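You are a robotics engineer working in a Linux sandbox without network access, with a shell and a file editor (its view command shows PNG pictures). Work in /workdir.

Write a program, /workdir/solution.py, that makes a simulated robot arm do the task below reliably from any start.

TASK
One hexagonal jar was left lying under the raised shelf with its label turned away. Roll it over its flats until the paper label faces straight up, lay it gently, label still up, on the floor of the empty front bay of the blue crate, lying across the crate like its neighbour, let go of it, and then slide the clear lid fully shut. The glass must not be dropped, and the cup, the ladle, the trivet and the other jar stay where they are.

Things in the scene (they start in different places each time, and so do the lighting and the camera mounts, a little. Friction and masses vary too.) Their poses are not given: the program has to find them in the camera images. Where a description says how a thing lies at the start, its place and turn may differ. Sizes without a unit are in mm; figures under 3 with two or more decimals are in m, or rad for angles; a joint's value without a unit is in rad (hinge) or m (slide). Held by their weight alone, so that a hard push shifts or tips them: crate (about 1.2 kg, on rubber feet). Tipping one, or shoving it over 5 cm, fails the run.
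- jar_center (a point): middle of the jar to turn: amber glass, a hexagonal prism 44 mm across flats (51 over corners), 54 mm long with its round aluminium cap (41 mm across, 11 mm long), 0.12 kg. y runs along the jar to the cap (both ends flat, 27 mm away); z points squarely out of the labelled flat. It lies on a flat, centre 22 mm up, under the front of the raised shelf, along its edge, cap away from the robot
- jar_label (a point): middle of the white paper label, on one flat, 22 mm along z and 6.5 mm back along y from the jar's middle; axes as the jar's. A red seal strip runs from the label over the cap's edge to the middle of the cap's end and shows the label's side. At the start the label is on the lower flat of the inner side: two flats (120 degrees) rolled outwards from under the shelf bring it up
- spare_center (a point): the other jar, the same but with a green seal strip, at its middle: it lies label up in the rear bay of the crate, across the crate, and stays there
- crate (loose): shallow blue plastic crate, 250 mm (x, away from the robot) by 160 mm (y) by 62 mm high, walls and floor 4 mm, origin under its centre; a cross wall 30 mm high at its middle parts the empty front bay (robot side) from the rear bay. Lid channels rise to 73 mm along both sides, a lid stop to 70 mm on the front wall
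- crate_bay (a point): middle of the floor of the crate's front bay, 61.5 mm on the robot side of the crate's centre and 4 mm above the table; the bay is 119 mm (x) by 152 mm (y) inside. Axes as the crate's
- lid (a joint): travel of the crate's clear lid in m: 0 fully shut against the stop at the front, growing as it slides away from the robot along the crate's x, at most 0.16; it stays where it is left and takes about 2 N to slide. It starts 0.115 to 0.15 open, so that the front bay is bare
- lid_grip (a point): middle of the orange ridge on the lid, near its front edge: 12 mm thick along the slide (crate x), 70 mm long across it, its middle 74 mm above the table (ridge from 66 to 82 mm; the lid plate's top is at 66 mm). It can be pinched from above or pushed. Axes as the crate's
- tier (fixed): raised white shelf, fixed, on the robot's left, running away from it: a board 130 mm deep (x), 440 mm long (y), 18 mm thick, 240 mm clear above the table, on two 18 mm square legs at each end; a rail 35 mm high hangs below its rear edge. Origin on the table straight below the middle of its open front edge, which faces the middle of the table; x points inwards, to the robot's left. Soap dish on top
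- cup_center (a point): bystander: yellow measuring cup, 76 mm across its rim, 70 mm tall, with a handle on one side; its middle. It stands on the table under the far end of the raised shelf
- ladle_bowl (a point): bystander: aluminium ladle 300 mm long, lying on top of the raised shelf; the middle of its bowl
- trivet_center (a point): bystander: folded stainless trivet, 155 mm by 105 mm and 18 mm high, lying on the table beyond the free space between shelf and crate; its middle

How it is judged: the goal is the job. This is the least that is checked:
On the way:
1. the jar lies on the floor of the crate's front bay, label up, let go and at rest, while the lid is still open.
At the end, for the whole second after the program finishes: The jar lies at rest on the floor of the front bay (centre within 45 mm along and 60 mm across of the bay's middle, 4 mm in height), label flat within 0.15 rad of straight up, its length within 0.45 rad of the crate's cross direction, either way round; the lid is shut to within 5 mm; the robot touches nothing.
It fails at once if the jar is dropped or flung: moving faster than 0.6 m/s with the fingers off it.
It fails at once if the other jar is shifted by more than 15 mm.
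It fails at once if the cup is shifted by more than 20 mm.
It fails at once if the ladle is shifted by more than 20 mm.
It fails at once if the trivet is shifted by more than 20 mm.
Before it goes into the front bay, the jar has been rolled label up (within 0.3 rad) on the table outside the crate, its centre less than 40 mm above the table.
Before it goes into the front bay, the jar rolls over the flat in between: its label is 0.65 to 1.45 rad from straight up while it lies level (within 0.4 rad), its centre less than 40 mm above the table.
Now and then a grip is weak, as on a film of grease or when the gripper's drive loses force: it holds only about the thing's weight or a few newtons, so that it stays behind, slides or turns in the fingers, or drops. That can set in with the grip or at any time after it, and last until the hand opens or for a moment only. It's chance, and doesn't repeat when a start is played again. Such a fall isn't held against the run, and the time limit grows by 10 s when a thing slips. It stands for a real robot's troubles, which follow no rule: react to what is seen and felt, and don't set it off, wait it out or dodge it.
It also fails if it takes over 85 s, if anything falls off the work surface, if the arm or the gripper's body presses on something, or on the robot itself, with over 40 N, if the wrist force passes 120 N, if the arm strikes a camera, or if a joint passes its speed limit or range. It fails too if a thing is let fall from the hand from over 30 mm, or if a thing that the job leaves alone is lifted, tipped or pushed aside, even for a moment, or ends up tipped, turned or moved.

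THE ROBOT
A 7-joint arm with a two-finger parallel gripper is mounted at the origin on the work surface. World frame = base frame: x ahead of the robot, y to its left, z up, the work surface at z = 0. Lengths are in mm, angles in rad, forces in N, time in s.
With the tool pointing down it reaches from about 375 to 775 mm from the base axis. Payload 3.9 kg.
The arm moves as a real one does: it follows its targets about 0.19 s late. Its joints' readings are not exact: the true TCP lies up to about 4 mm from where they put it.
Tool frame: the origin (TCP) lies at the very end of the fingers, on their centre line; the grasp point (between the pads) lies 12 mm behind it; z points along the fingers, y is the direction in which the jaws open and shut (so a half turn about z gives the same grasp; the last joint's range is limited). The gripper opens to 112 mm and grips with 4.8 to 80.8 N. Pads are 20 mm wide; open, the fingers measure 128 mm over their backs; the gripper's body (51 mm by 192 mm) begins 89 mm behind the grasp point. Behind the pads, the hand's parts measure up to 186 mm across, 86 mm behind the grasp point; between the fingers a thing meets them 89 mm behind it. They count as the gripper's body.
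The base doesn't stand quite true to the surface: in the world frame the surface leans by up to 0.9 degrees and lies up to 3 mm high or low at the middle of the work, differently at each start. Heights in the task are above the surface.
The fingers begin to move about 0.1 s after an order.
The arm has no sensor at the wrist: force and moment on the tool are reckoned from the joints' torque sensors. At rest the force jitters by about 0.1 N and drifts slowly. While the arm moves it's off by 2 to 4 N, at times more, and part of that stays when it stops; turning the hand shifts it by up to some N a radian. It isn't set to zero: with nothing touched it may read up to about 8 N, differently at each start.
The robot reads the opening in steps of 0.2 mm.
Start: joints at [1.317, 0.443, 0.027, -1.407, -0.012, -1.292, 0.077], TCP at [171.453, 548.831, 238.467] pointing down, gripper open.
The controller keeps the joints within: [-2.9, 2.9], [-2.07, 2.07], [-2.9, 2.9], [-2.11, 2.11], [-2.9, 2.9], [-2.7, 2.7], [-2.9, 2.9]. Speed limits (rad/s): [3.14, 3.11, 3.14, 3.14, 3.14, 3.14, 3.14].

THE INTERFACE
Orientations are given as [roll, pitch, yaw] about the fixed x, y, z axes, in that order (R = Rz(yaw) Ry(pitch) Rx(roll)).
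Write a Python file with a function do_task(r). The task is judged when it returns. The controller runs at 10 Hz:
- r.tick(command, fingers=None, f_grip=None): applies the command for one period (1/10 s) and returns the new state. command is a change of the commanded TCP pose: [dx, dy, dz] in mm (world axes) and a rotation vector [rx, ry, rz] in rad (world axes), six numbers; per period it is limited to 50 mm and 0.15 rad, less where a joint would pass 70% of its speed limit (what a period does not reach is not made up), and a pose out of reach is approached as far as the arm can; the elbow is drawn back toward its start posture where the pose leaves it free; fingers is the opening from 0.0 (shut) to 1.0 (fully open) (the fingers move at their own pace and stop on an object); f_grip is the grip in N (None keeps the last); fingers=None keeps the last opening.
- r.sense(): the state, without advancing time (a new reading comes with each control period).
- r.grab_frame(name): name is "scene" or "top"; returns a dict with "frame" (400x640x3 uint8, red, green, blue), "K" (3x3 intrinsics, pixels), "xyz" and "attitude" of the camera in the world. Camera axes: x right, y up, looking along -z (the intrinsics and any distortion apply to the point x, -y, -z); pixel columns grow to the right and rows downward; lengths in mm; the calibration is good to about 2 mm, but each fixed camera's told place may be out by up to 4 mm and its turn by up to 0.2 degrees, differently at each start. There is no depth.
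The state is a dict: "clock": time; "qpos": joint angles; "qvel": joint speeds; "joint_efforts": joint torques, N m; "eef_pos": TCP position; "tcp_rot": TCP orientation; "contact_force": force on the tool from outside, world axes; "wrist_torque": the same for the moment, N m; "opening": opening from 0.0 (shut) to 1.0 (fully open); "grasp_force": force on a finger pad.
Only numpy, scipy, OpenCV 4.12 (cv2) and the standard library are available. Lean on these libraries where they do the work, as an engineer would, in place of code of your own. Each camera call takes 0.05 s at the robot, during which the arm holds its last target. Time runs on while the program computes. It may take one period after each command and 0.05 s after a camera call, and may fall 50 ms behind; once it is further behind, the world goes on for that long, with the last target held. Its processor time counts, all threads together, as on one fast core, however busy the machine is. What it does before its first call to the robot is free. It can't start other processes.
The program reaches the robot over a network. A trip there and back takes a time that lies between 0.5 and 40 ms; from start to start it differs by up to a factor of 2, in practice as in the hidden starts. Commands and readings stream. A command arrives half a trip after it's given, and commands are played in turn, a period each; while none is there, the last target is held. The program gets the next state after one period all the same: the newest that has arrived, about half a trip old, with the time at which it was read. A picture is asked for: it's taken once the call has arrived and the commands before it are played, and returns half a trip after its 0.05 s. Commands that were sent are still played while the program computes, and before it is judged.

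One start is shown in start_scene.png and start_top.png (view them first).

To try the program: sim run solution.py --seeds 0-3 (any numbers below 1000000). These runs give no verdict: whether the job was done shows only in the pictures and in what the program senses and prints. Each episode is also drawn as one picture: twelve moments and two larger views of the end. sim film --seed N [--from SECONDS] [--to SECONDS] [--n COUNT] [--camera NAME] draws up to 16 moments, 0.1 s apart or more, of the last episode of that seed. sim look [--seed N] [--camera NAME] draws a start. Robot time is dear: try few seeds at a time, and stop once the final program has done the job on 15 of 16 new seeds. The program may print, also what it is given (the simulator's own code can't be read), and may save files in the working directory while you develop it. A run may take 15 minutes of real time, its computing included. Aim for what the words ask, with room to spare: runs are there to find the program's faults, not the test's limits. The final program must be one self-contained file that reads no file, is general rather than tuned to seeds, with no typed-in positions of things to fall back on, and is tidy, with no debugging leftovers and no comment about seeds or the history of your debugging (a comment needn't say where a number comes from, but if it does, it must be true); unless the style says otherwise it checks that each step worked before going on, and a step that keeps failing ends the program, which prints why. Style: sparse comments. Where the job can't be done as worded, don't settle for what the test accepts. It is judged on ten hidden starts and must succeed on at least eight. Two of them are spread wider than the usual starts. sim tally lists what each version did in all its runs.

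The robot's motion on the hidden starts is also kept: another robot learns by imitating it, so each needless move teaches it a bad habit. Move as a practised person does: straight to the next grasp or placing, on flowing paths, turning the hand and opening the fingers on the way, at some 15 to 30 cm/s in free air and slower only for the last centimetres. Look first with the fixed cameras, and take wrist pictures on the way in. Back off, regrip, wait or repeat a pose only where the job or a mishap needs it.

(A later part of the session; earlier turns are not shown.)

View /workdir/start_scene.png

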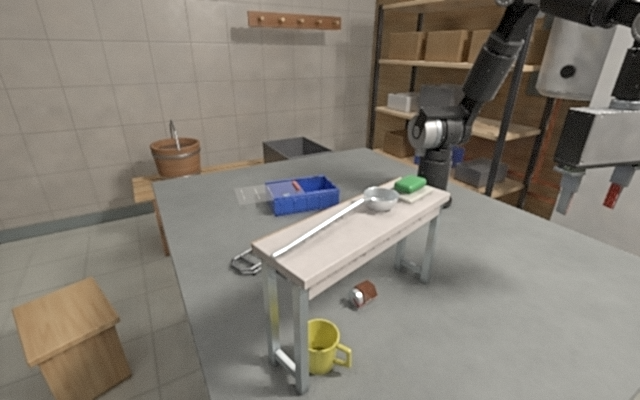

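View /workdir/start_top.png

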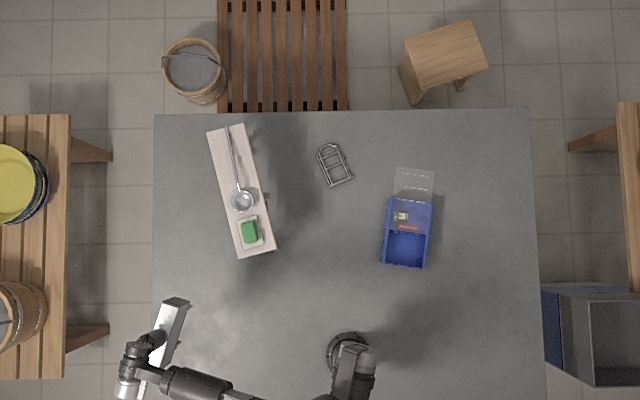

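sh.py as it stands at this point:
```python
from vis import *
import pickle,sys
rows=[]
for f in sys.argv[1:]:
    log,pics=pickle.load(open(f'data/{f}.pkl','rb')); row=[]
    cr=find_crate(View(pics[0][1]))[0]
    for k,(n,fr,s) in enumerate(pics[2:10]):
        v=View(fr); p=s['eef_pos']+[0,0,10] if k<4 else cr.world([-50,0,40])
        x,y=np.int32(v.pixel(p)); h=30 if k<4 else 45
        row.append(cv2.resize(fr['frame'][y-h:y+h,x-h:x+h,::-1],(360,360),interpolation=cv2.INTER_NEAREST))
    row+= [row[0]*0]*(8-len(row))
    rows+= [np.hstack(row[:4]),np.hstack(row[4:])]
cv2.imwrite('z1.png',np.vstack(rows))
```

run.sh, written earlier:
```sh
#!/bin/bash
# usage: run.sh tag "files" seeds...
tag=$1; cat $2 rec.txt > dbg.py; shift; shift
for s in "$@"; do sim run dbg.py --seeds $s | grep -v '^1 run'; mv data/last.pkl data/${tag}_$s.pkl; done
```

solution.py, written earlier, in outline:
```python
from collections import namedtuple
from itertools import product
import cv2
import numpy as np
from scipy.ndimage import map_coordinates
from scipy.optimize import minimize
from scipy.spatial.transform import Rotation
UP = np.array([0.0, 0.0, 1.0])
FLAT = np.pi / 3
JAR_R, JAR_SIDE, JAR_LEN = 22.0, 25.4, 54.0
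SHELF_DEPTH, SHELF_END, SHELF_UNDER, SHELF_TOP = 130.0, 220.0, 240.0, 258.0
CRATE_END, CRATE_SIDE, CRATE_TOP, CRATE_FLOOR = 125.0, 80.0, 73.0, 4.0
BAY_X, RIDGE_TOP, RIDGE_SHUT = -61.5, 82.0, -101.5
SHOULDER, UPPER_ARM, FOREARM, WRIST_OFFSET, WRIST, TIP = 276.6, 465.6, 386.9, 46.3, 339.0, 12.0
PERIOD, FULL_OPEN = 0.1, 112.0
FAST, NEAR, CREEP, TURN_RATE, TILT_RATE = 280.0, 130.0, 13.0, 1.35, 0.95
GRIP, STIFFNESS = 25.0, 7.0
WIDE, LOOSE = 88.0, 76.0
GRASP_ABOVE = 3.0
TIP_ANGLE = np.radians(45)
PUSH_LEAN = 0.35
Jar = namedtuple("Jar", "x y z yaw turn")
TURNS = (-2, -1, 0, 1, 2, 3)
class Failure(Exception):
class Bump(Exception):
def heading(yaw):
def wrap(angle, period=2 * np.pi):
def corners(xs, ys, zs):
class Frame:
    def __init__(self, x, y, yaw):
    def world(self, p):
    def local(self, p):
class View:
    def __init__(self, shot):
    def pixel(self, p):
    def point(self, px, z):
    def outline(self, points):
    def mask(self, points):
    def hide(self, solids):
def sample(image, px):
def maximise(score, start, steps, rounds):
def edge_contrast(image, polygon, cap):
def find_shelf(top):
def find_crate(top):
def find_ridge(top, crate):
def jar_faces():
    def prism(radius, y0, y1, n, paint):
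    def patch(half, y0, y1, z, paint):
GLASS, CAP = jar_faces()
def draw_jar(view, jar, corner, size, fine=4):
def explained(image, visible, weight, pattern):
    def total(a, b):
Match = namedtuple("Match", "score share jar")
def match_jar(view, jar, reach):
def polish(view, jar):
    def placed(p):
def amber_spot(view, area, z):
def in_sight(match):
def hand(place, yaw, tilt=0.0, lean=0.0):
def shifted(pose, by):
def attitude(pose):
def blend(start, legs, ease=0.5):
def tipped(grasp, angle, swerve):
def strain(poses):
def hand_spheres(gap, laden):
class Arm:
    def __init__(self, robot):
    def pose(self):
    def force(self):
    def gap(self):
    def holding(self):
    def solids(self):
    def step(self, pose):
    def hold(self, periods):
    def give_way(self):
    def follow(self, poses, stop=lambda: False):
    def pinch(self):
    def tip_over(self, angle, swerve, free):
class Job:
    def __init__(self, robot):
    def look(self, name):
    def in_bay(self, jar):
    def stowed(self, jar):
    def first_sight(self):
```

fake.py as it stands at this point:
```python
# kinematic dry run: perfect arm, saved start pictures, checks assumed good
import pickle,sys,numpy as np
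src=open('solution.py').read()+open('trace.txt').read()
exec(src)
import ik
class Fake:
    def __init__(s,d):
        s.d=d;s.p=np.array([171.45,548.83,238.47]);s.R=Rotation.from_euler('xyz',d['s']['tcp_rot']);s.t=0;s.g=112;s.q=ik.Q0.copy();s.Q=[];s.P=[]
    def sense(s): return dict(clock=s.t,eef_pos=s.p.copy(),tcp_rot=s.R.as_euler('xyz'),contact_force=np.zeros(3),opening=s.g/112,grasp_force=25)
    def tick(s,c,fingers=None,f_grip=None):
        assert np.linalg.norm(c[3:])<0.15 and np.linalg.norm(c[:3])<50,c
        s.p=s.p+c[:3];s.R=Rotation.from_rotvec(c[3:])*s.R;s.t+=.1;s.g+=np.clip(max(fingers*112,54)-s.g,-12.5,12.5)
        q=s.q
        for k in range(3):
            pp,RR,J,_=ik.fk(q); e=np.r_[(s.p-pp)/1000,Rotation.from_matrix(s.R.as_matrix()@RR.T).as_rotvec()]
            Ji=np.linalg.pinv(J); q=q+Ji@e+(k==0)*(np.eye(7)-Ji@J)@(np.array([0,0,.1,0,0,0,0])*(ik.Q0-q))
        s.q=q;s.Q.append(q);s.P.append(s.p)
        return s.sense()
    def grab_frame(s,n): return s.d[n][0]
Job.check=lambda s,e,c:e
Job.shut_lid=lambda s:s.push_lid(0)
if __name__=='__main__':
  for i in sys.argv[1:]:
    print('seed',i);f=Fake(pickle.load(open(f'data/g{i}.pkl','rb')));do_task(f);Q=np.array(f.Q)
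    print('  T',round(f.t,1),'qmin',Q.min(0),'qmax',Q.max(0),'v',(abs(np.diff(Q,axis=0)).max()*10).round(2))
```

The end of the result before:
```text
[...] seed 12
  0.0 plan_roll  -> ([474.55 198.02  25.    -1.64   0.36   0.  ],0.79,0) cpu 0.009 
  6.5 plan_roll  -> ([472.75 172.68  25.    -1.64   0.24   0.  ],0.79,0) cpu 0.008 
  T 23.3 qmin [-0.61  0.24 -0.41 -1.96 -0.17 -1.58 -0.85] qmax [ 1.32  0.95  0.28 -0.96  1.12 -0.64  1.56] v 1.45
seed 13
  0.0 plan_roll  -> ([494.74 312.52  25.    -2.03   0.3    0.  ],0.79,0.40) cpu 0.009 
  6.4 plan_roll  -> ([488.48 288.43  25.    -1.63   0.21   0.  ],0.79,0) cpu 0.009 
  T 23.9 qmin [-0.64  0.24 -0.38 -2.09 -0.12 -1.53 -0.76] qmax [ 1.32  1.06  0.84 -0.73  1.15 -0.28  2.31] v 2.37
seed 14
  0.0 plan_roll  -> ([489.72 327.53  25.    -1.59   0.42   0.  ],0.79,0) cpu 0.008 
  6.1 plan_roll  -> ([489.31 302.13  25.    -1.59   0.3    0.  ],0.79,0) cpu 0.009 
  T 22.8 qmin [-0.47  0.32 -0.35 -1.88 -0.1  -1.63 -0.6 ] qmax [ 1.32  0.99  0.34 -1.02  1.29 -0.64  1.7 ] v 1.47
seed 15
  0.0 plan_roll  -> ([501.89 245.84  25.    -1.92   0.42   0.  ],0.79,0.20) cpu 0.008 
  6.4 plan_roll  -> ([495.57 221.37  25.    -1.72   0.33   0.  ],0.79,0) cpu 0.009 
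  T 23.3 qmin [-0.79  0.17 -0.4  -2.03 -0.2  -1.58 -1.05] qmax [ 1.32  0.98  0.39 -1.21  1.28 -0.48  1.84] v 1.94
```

```bash
cd /workdir; cat >> trace.txt <<'E'
_tip = Arm.tip_over
def _tip2(s, a, w, free):
    st = s.step; F = []; Z = []
    def step(p):
        st(p); F.append(s.force()[2] - free)
    s.step = step; g = s.gap(); gf = s.state['grasp_force']; z0 = s.target.copy(); f0 = s.force()[2] - free
    _tip(s, a, w, free); del s.step
    print('      tip gap %.1f grip %.1f f0 %.0f' % (g, gf, f0), np.round(F).astype(int), 'dz %.1f' % (s.target - tipped(z0, a, w))[2], 'err', s.pose() - s.target, 'q', s.state['qpos'])
Arm.tip_over = _tip2
E
sed -i "s/opening=s.g\/112,/opening=s.g\/112,qpos=s.q,/" fake.py; ./run.sh b "solution.py trace.txt" 13 8 10
```

```text
seed 13: ran (24.89 s, 0.06 s of it while the program computed)
  peaks (forces smoothed over 0.04 s; joint_speed as a share of its limit): {'wrist_N': 35.82, 'joint_speed': 0.65}
  printed:
      0.0 first_sight  -> Jar(495,312,22,yaw -2.20,turn -2) cpu 0.176 
      0.0 plan_roll  -> ([494.55 312.07  25.    -2.     0.3    0.  ],0.79,0.40) cpu 0.012 
      0.0 route  -> path44 cpu 0.012 
          tip gap 56.6 grip 23.8 f0 16 [28 17 10  9 12 11  0  0 -1 -1 -1  0 -1 -1 -1 -2] dz 3.0 err [ 0.88 -0.74  0.42  0.   -0.01  0.  ] q [-0.54  0.93  0.75 -1.96  0.95 -0.63  0.72]
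      6.7 check (Jar(489,288,22,yaw -1.60,turn -1),(scene,top)) -> Jar(489,288,22,yaw -1.60,turn -1) cpu 0.068 
      6.7 plan_roll  -> ([488.87 287.84  25.    -1.6    0.21   0.  ],0.79,0) cpu 0.008 
          tip gap 54.7 grip 24.4 f0 6 [ 8 14 31 27 22 11 -1 -3 -1 -2 -1 -2 -2 -1 -2 -2] dz 3.7 err [-0.2   1.22  0.09  0.   -0.01 -0.  ] q [-0.43  0.83  0.58 -1.95  0.98 -0.7   0.73]
     10.2 check (Jar(488,262,22,yaw -1.60,turn 0),(scene,top)) -> Jar(488,262,22,yaw -1.60,turn 0) cpu 0.063 
     12.2 route  -> path30 cpu 0.168 
     16.6 carry  -> Jar(533,-273,26,yaw 0.02,turn 0) cpu 0.251 
     18.4 check (Jar(533,-273,26,yaw 0.02,turn 0),(top)) -> Jar(533,-273,26,yaw 0.02,turn 0) cpu 0.040 
     23.5 shut_lid  -> None cpu 0.072 ridge -113.4
seed 13 drawn, picture: /workdir/pics/film_21_13.png
seed 8: ran (22.02 s)
  peaks (forces smoothed over 0.04 s; joint_speed as a share of its limit): {'wrist_N': 14.05, 'joint_speed': 0.42}
  printed:
      0.0 first_sight  -> Jar(428,254,22,yaw -1.81,turn -2) cpu 0.130 
      0.0 plan_roll  -> ([427.8  254.2   25.    -1.71   0.42   0.  ],0.79,0.20) cpu 0.012 
      0.0 route  -> path42 cpu 0.024 
          tip gap 54.0 grip 24.9 f0 5 [ 6 -1  0 -1  0 -2  0  5  4  3 -1 -1 -2  1  0  0] dz -2.3 err [-0.1   1.67  0.18 -0.   -0.01 -0.  ] q [-0.29  0.97  0.17 -1.9   1.17 -1.16  0.33]
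      6.5 check (Jar(427,229,22,yaw -1.51,turn -1),(scene,top)) -> Jar(427,229,22,yaw -1.51,turn -1) cpu 0.079 
      6.5 plan_roll  -> ([426.93 228.94  25.    -1.51   0.33   0.  ],0.79,0) cpu 0.012 
          tip gap 54.0 grip 24.9 f0 -2 [-2 -1 -1 -2 -1  0 -1 -1  0 -1 -2  0  2  1  1  1] dz -4.3 err [ 0.38  0.09  0.82  0.01 -0.01  0.  ] q [-0.32  0.91  0.18 -1.91  1.09 -1.1   0.4 ]
     10.1 check (Jar(429,204,22,yaw -1.51,turn 0),(scene,top)) -> Jar(429,204,22,yaw -1.51,turn 0) cpu 0.083 
     12.2 route  -> path28 cpu 0.036 
     15.3 carry  -> Jar(473,-298,26,yaw -0.08,turn 0) cpu 0.103 
     16.9 check (Jar(473,-298,26,yaw -0.08,turn 0),(top)) -> Jar(473,-298,26,yaw -0.08,turn 0) cpu 0.022 
     20.6 shut_lid  -> None cpu 0.058 ridge -101.8
seed 8 drawn, picture: /workdir/pics/film_22_8.png
seed 10: ran (22.84 s, 0.08 s of it while the program computed)
  peaks (forces smoothed over 0.04 s; joint_speed as a share of its limit): {'wrist_N': 38.28, 'joint_speed': 0.44}
  printed:
      0.0 first_sight  -> Jar(488,158,22,yaw -1.75,turn -2) cpu 0.133 
      0.0 plan_roll  -> ([488.31 157.55  25.    -1.75   0.39   0.  ],0.79,0) cpu 0.008 
      0.0 route  -> path44 cpu 0.064 
          tip gap 54.0 grip 24.9 f0 34 [37 17 10 13  0  0  0  0  1  2  4  3  4  3  2  2] dz 2.1 err [-0.86  0.41 -0.06 -0.   -0.01 -0.01] q [-0.55  0.94  0.25 -1.91  1.15 -1.08  0.4 ]
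      6.8 check (Jar(484,133,22,yaw -1.75,turn -1),(scene,top)) -> Jar(484,133,22,yaw -1.75,turn -1) cpu 0.066 
      6.8 plan_roll  -> ([483.75 132.56  25.    -1.75   0.27   0.  ],0.79,0) cpu 0.008 
          tip gap 53.8 grip 25.0 f0 -1 [-1 -1 -2 -3 -2 -3 -3 -2  3  3  3  2  1 -1 -1 -1] dz -4.4 err [ 0.25 -0.13  0.85  0.   -0.01  0.  ] q [-0.58  0.86  0.28 -1.93  1.05 -0.98  0.49]
     10.4 check (Jar(479,108,22,yaw -1.75,turn 0),(scene,top)) -> Jar(477,98,22,yaw -1.75,turn 0) cpu 0.060 
     12.5 route  -> path26 cpu 0.017 
     16.5 carry  -> Jar(441,-198,26,yaw 0.18,turn 0) cpu 0.076 
     18.1 check (Jar(441,-198,26,yaw 0.18,turn 0),(top)) -> Jar(441,-198,26,yaw 0.18,turn 0) cpu 0.022 
     21.5 shut_lid  -> None cpu 0.042 ridge -101.8
seed 10 drawn, picture: /workdir/pics/film_23_10.png
```

```bash
cd /workdir; cat > sh.py <<'E'
from solution import *
import pickle,sys
rows=[]
for f in sys.argv[1:]:
    log,pics=pickle.load(open(f'data/{f}.pkl','rb')); row=[]
    cr=find_crate(View(pics[0][1]))
    for k,(n,fr,s) in enumerate(pics[2:]):
        v=View(fr); tab=s['eef_pos'][2]<40; p=s['eef_pos']+[0,0,10] if tab else cr.world([-30,0,40])
        x,y=np.int32(v.pixel(p)); h=26 if tab else 45
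        row.append(cv2.convertScaleAbs(cv2.resize(fr['frame'][y-h:y+h,x-h:x+h,::-1],(260,260),interpolation=cv2.INTER_NEAREST),alpha=1.3))
    while row: rows.append(np.hstack((row+[row[0]*0]*6)[:6])); row=row[6:]
cv2.imwrite('z1.png',np.vstack(rows))
E
python3 sh.py b_13 b_8 b_10; cat > lg.py <<'E'
from solution import *
import pickle,sys
np.set_printoptions(precision=1,suppress=True,linewidth=200)
log,pics=pickle.load(open(f'data/{sys.argv[1]}.pkl','rb'))
cr=find_crate(View(pics[0][1]))
for c,k,s in log:
    if float(sys.argv[2])<=s['clock']<=float(sys.argv[3]): print('%.2f'%s['clock'],c[:3],cr.local(s['eef_pos']),cr.axes@s['contact_force'],'%.1f %.1f'%(s['opening']*112,s['grasp_force']))
E
python3 lg.py b_13 15.5 26; python3 lg.py b_10 4 5.8
```

View /workdir/z1.png

View /workdir/pics/film_21_13.png

```text
15.55 [ 0.   0.  -1.3] [-62.6  -1.2  29.3] [1.6 6.2 0.6] 54.2 24.7
15.65 [ 0.   0.  -1.3] [-62.4  -0.5  27.6] [ 1.7  5.8 -0.2] 54.2 24.7
15.75 [ 0.   0.  -1.3] [-62.4  -0.1  26. ] [ 2.3  6.5 -0.8] 54.2 24.7
15.85 [ 0.   0.  -1.3] [-62.4   0.1  24.5] [2.8 7.  0.1] 54.2 24.7
15.95 [ 0.   0.  -1.3] [-62.4   0.2  23.1] [1.7 7.3 0.3] 54.2 24.7
16.05 [ 0.   0.  -1.3] [-62.5   0.3  21.8] [ 2.5  6.2 -0.2] 54.2 24.7
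16.15 [ 0.   0.  -1.3] [-62.4   0.3  20.4] [2.4 6.  0. ] 54.2 24.7
16.25 [ 0.   0.  -1.3] [-62.4   0.3  19.1] [ 1.7  6.  -0.4] 54.2 24.7
16.35 [ 0.   0.  -1.3] [-62.4   0.4  17.9] [ 1.6  5.8 -0.3] 54.2 24.7
16.45 [ 0.   0.  -1.3] [-62.4   0.3  16.6] [2.1 6.9 4.3] 54.2 24.7
16.55 [0. 0. 3.] [-62.4   0.3  16.4] [ 2.5  7.8 15.4] 54.2 24.7
16.65 [0. 0. 0.] [-62.6   0.4  15.9] [2.5 7.1 1.1] 60.1 0.0
16.75 [-0.   0.   0.6] [-62.8   0.5  15.8] [3.5 6.5 1.5] 71.5 0.0
16.85 [0.  0.  4.3] [-63.    0.6  15.9] [3.3 6.8 1.4] 75.5 0.0
16.95 [ 0.   0.  10.2] [-63.9   1.1  15.9] [4.5 6.4 1.3] 76.0 0.0
17.05 [ 0.   0.  16.3] [-65.7   2.   18.5] [ 3.7  6.2 -1.2] 76.0 0.0
17.15 [ 0.7 -0.  19.8] [-65.1   1.7  29.4] [2.  7.4 0.1] 76.0 0.0
17.25 [ 5.3 -0.3 17.2] [-63.4   0.9  47. ] [0.7 8.  0.4] 76.0 0.0
17.35 [12.9 -0.6 11.3] [-60.6   0.6  65.7] [0.6 7.3 2.4] 76.0 0.0
17.45 [20.7 -1.   5.2] [-53.7   0.4  82. ] [1.4 6.8 2.5] 76.0 0.0
17.55 [26.  -1.3  1.1] [-38.9  -0.1  97.3] [1.4 6.  2.9] 70.1 0.0
17.65 [27.2 -1.3  0.1] [-18.3  -1.3 105.9] [1.1 6.3 2. ] 58.5 0.0
17.75 [24.6 -1.2 -1.1] [  6.   -2.6 108.6] [1.7 4.7 2.5] 45.9 0.0
17.85 [18.1 -0.9 -4.1] [ 31.3  -4.1 108.7] [-0.2  6.   2.8] 33.6 0.0
17.95 [10.  -0.5 -7.3] [ 53.9  -5.7 106.5] [1.4 4.  2.9] 21.1 0.0
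18.05 [ 3.2 -0.2 -8.1] [ 70.6  -7.  101.3] [1.8 5.2 3.5] 8.5 0.0
18.15 [ 0.2 -0.  -5.9] [80.4 -7.7 94.1] [2.4 4.1 2.5] 1.2 0.0
18.25 [ 0.   0.  -2.5] [84.8 -8.  87. ] [0.7 4.  1.5] 0.5 0.0
18.35 [ 0.   0.  -0.4] [85.8 -8.1 81.2] [1.9 6.2 0.7] 0.5 0.0
18.52 [-0.4 -0.   0. ] [85.2 -8.7 76.4] [1.8 4.3 1.5] 0.5 0.0
18.62 [-2.7 -0.   0. ] [85.1 -9.2 75.4] [1.6 5.2 1.6] 0.5 0.0
18.72 [-6.  -0.1  0. ] [ 86.1 -10.3  75. ] [2.6 3.8 2.8] 0.5 0.0
18.82 [-8.6 -0.2  0. ] [82.8 -8.2 70.4] [1.4 5.5 1.8] 0.5 0.0
18.92 [-10.6  -0.2   0. ] [77.  -6.2 69. ] [3.  5.9 1.8] 0.5 0.0
19.02 [-13.1  -0.2   0. ] [68.9 -6.7 69.9] [3.3 3.7 1.8] 0.5 0.0
19.12 [-15.2  -0.3   0. ] [59.2 -6.9 70.3] [ 5.7  3.9 -0.7] 0.5 1.3
19.22 [-15.8  -0.3   0. ] [47.  -6.9 70.4] [5.  4.8 0.3] 0.5 1.3
19.32 [-15.8  -0.3   0. ] [32.6 -6.9 70.5] [ 5.6  5.4 -0.3] 0.5 1.3
19.42 [-15.8  -0.3   0. ] [17.3 -7.  70.7] [4.8 5.8 0.1] 0.5 1.3
19.52 [-15.8  -0.3   0. ] [ 1.8 -7.  70.8] [5.8 5.7 0.2] 0.5 1.3
19.62 [-15.4  -0.3   0. ] [-13.9  -7.   70.9] [ 4.7  6.6 -0.4] 0.5 1.3
19.72 [-12.3  -0.2   0. ] [-29.5  -7.   71. ] [ 5.   5.5 -0.4] 0.5 1.3
19.82 [-7.  -0.1  0. ] [-44.   -7.1  71.3] [3.4 5.6 1.5] 0.5 1.2
19.92 [-2.6 -0.   0. ] [-55.6  -7.2  71.6] [3.6 5.2 1.2] 0.5 1.2
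20.02 [-1.3 -0.   0. ] [-63.5  -7.7  72.1] [ 4.2  7.2 -0.2] 0.5 1.1
20.12 [-1.3 -0.   0. ] [-68.   -8.4  72.6] [5.  5.8 0.4] 0.5 1.0
20.22 [-1.3 -0.   0. ] [-70.6  -8.8  73. ] [4.1 5.6 0.3] 0.5 1.0
20.32 [-1.3 -0.   0. ] [-72.5  -9.   73.2] [4.8 6.7 0.5] 0.5 1.0
20.42 [-1.3 -0.   0. ] [-74.1  -9.2  73.3] [5.3 6.3 0.8] 0.5 1.0
20.52 [-1.3 -0.   0. ] [-75.5  -9.4  73.5] [5.2 5.8 1.1] 0.5 1.0
20.62 [-1.3 -0.   0. ] [-76.9  -9.4  73.5] [4.8 5.8 0.2] 0.5 1.0
20.72 [-1.3 -0.   0. ] [-78.2  -9.4  73.5] [4.9 5.1 0.2] 0.5 1.0
20.82 [-1.3 -0.   0. ] [-79.5  -9.5  73.5] [ 4.7  4.9 -0. ] 0.5 1.0
20.92 [-1.3 -0.   0. ] [-80.9  -9.5  73.6] [4.9 5.1 0.2] 0.5 1.0
21.02 [-1.3 -0.   0. ] [-82.1  -9.5  73.6] [4.6 5.4 0.2] 0.5 1.0
21.12 [-1.3 -0.   0. ] [-83.4  -9.5  73.6] [4.2 6.  0.7] 0.5 1.0
21.22 [-1.3 -0.   0. ] [-84.7  -9.6  73.6] [4.  6.5 0.8] 0.5 1.0
21.32 [-1.3 -0.   0. ] [-85.6  -9.6  73.6] [6.5 6.9 1.2] 0.5 1.9
21.42 [-1.3 -0.   0. ] [-86.3  -9.8  73.6] [7.  6.  1.1] 0.5 2.3
21.52 [-1.3 -0.   0. ] [-88.  -10.   73.6] [7.1 5.7 1.3] 0.5 2.2
21.62 [-1.3 -0.   0. ] [-89.5 -10.   73.6] [7.2 5.3 0.7] 0.5 2.2
21.72 [-1.3 -0.   0. ] [-90.9 -10.   73.6] [6.3 4.9 1.2] 0.5 2.3
21.82 [-1.3 -0.   0. ] [-92.2  -9.9  73.6] [7.4 4.8 1.6] 0.5 2.3
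21.92 [-1.3 -0.   0. ] [-93.5  -9.8  73.6] [7.4 4.8 1.8] 0.5 2.3
22.02 [-1.3 -0.   0. ] [-94.9  -9.7  73.6] [7.8 5.  2.1] 0.5 2.4
22.12 [-1.3 -0.   0. ] [-96.1  -9.7  73.6] [8.2 4.6 2.2] 0.5 2.4
22.22 [-1.2 -0.   0. ] [-97.4  -9.6  73.7] [9.  5.  2.7] 0.5 2.4
22.32 [-0.9 -0.   0. ] [-98.7  -9.6  73.7] [8.4 5.5 3. ] 0.5 2.4
22.42 [-0.4 -0.   0. ] [-99.8  -9.6  73.7] [8.7 5.5 3.5] 0.5 2.5
22.52 [-0.1 -0.   0. ] [-100.7   -9.6   73.7] [8.  5.3 4. ] 0.5 2.5
22.62 [0.8 0.4 0.4] [-101.    -9.6   73.7] [7.6 5.3 3.4] 0.5 2.5
22.72 [ 0.5  0.  -0. ] [-101.    -9.6   73.7] [7.3 4.4 2.8] 0.5 2.1
22.82 [3.6 0.1 0.7] [-101.    -9.6   73.8] [6.9 4.4 2. ] 0.5 1.6
22.92 [8.7 0.2 3.4] [-100.9   -9.6   73.8] [6.  4.4 1.5] 0.5 1.4
23.02 [13.3  0.2  7.1] [-98.2 -11.8  76.9] [1.5 5.7 1. ] 0.5 0.0
23.12 [15.2  0.3  9.7] [-89.3 -14.7  83. ] [0.  3.6 0.6] 0.5 0.0
23.22 [14.1  0.3  9.4] [-76.3 -14.1  89.4] [1.8 6.6 0.7] 0.5 0.0
23.32 [9.6 0.2 6.4] [-62.3 -13.8  97.6] [1.7 4.2 2.1] 0.5 0.0
23.42 [4.3 0.1 2.9] [-49.6 -13.6 105.6] [0.9 4.4 2.7] 0.5 0.0
23.52 [0.7 0.  0.4] [-40.5 -13.4 111.3] [0.7 5.8 2.8] 0.5 0.0
4.02 [  2.7   9.1 -18. ] [ 34.  299.2 103.1] [3.5 1.6 1.8] 88.1 0.0
4.12 [  2.    8.5 -13.5] [ 38.9 308.   81.3] [6.5 2.1 1.6] 88.1 0.0
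4.22 [  1.5   7.8 -10.2] [ 43.  316.5  63.1] [5.4 3.3 2.5] 88.1 0.0
4.32 [ 1.1  6.3 -7.7] [ 46.5 324.3  48.9] [5.  3.6 2.7] 88.1 0.0
4.42 [ 0.7  3.9 -4.9] [ 49.4 331.2  37.3] [4.8 0.6 2. ] 88.1 0.0
4.52 [ 0.3  1.6 -2. ] [ 50.5 337.4  27.3] [4.1 1.4 2.3] 88.1 0.0
4.62 [ 0.   0.2 -0.3] [ 50.9 341.9  20.6] [4.2 2.  1.2] 88.1 0.0
4.72 [0. 0. 0.] [ 51.2 344.4  17.1] [3.3 2.1 0.4] 88.1 0.0
4.82 [0. 0. 0.] [ 51.6 345.3  15.9] [2.7 2.5 0.9] 82.2 0.0
4.92 [0. 0. 0.] [ 51.9 345.9  15.4] [3.1 2.4 0.6] 70.3 0.0
5.02 [0. 0. 0.] [ 51.6 345.7  14.7] [3.6 2.9 0.8] 58.0 0.0
5.12 [0. 0. 0.] [ 51.6 345.5  14.5] [ 1.5  1.2 18.8] 54.0 24.9
5.22 [0. 0. 0.] [ 51.6 345.6  14.4] [-1.5 -0.  34.4] 54.0 24.9
5.32 [-0.  -0.2  3.1] [ 51.6 345.6  14.3] [-1.9 -0.6 37.7] 54.0 24.9
5.42 [-0.1 -0.5  1.5] [ 51.6 345.6  14.4] [ 5.   4.2 18. ] 54.0 24.9
5.52 [-0.1 -0.8  0.2] [ 51.2 345.1  14.6] [ 5.9  4.9 11. ] 54.0 24.9
5.62 [-0.2 -1.1  1.3] [ 51.1 344.8  15. ] [ 4.3  3.9 14. ] 54.0 24.9
5.72 [-0.3 -1.4  2.3] [ 50.3 343.5  16.3] [3.5 2.2 0.6] 54.0 24.9
```

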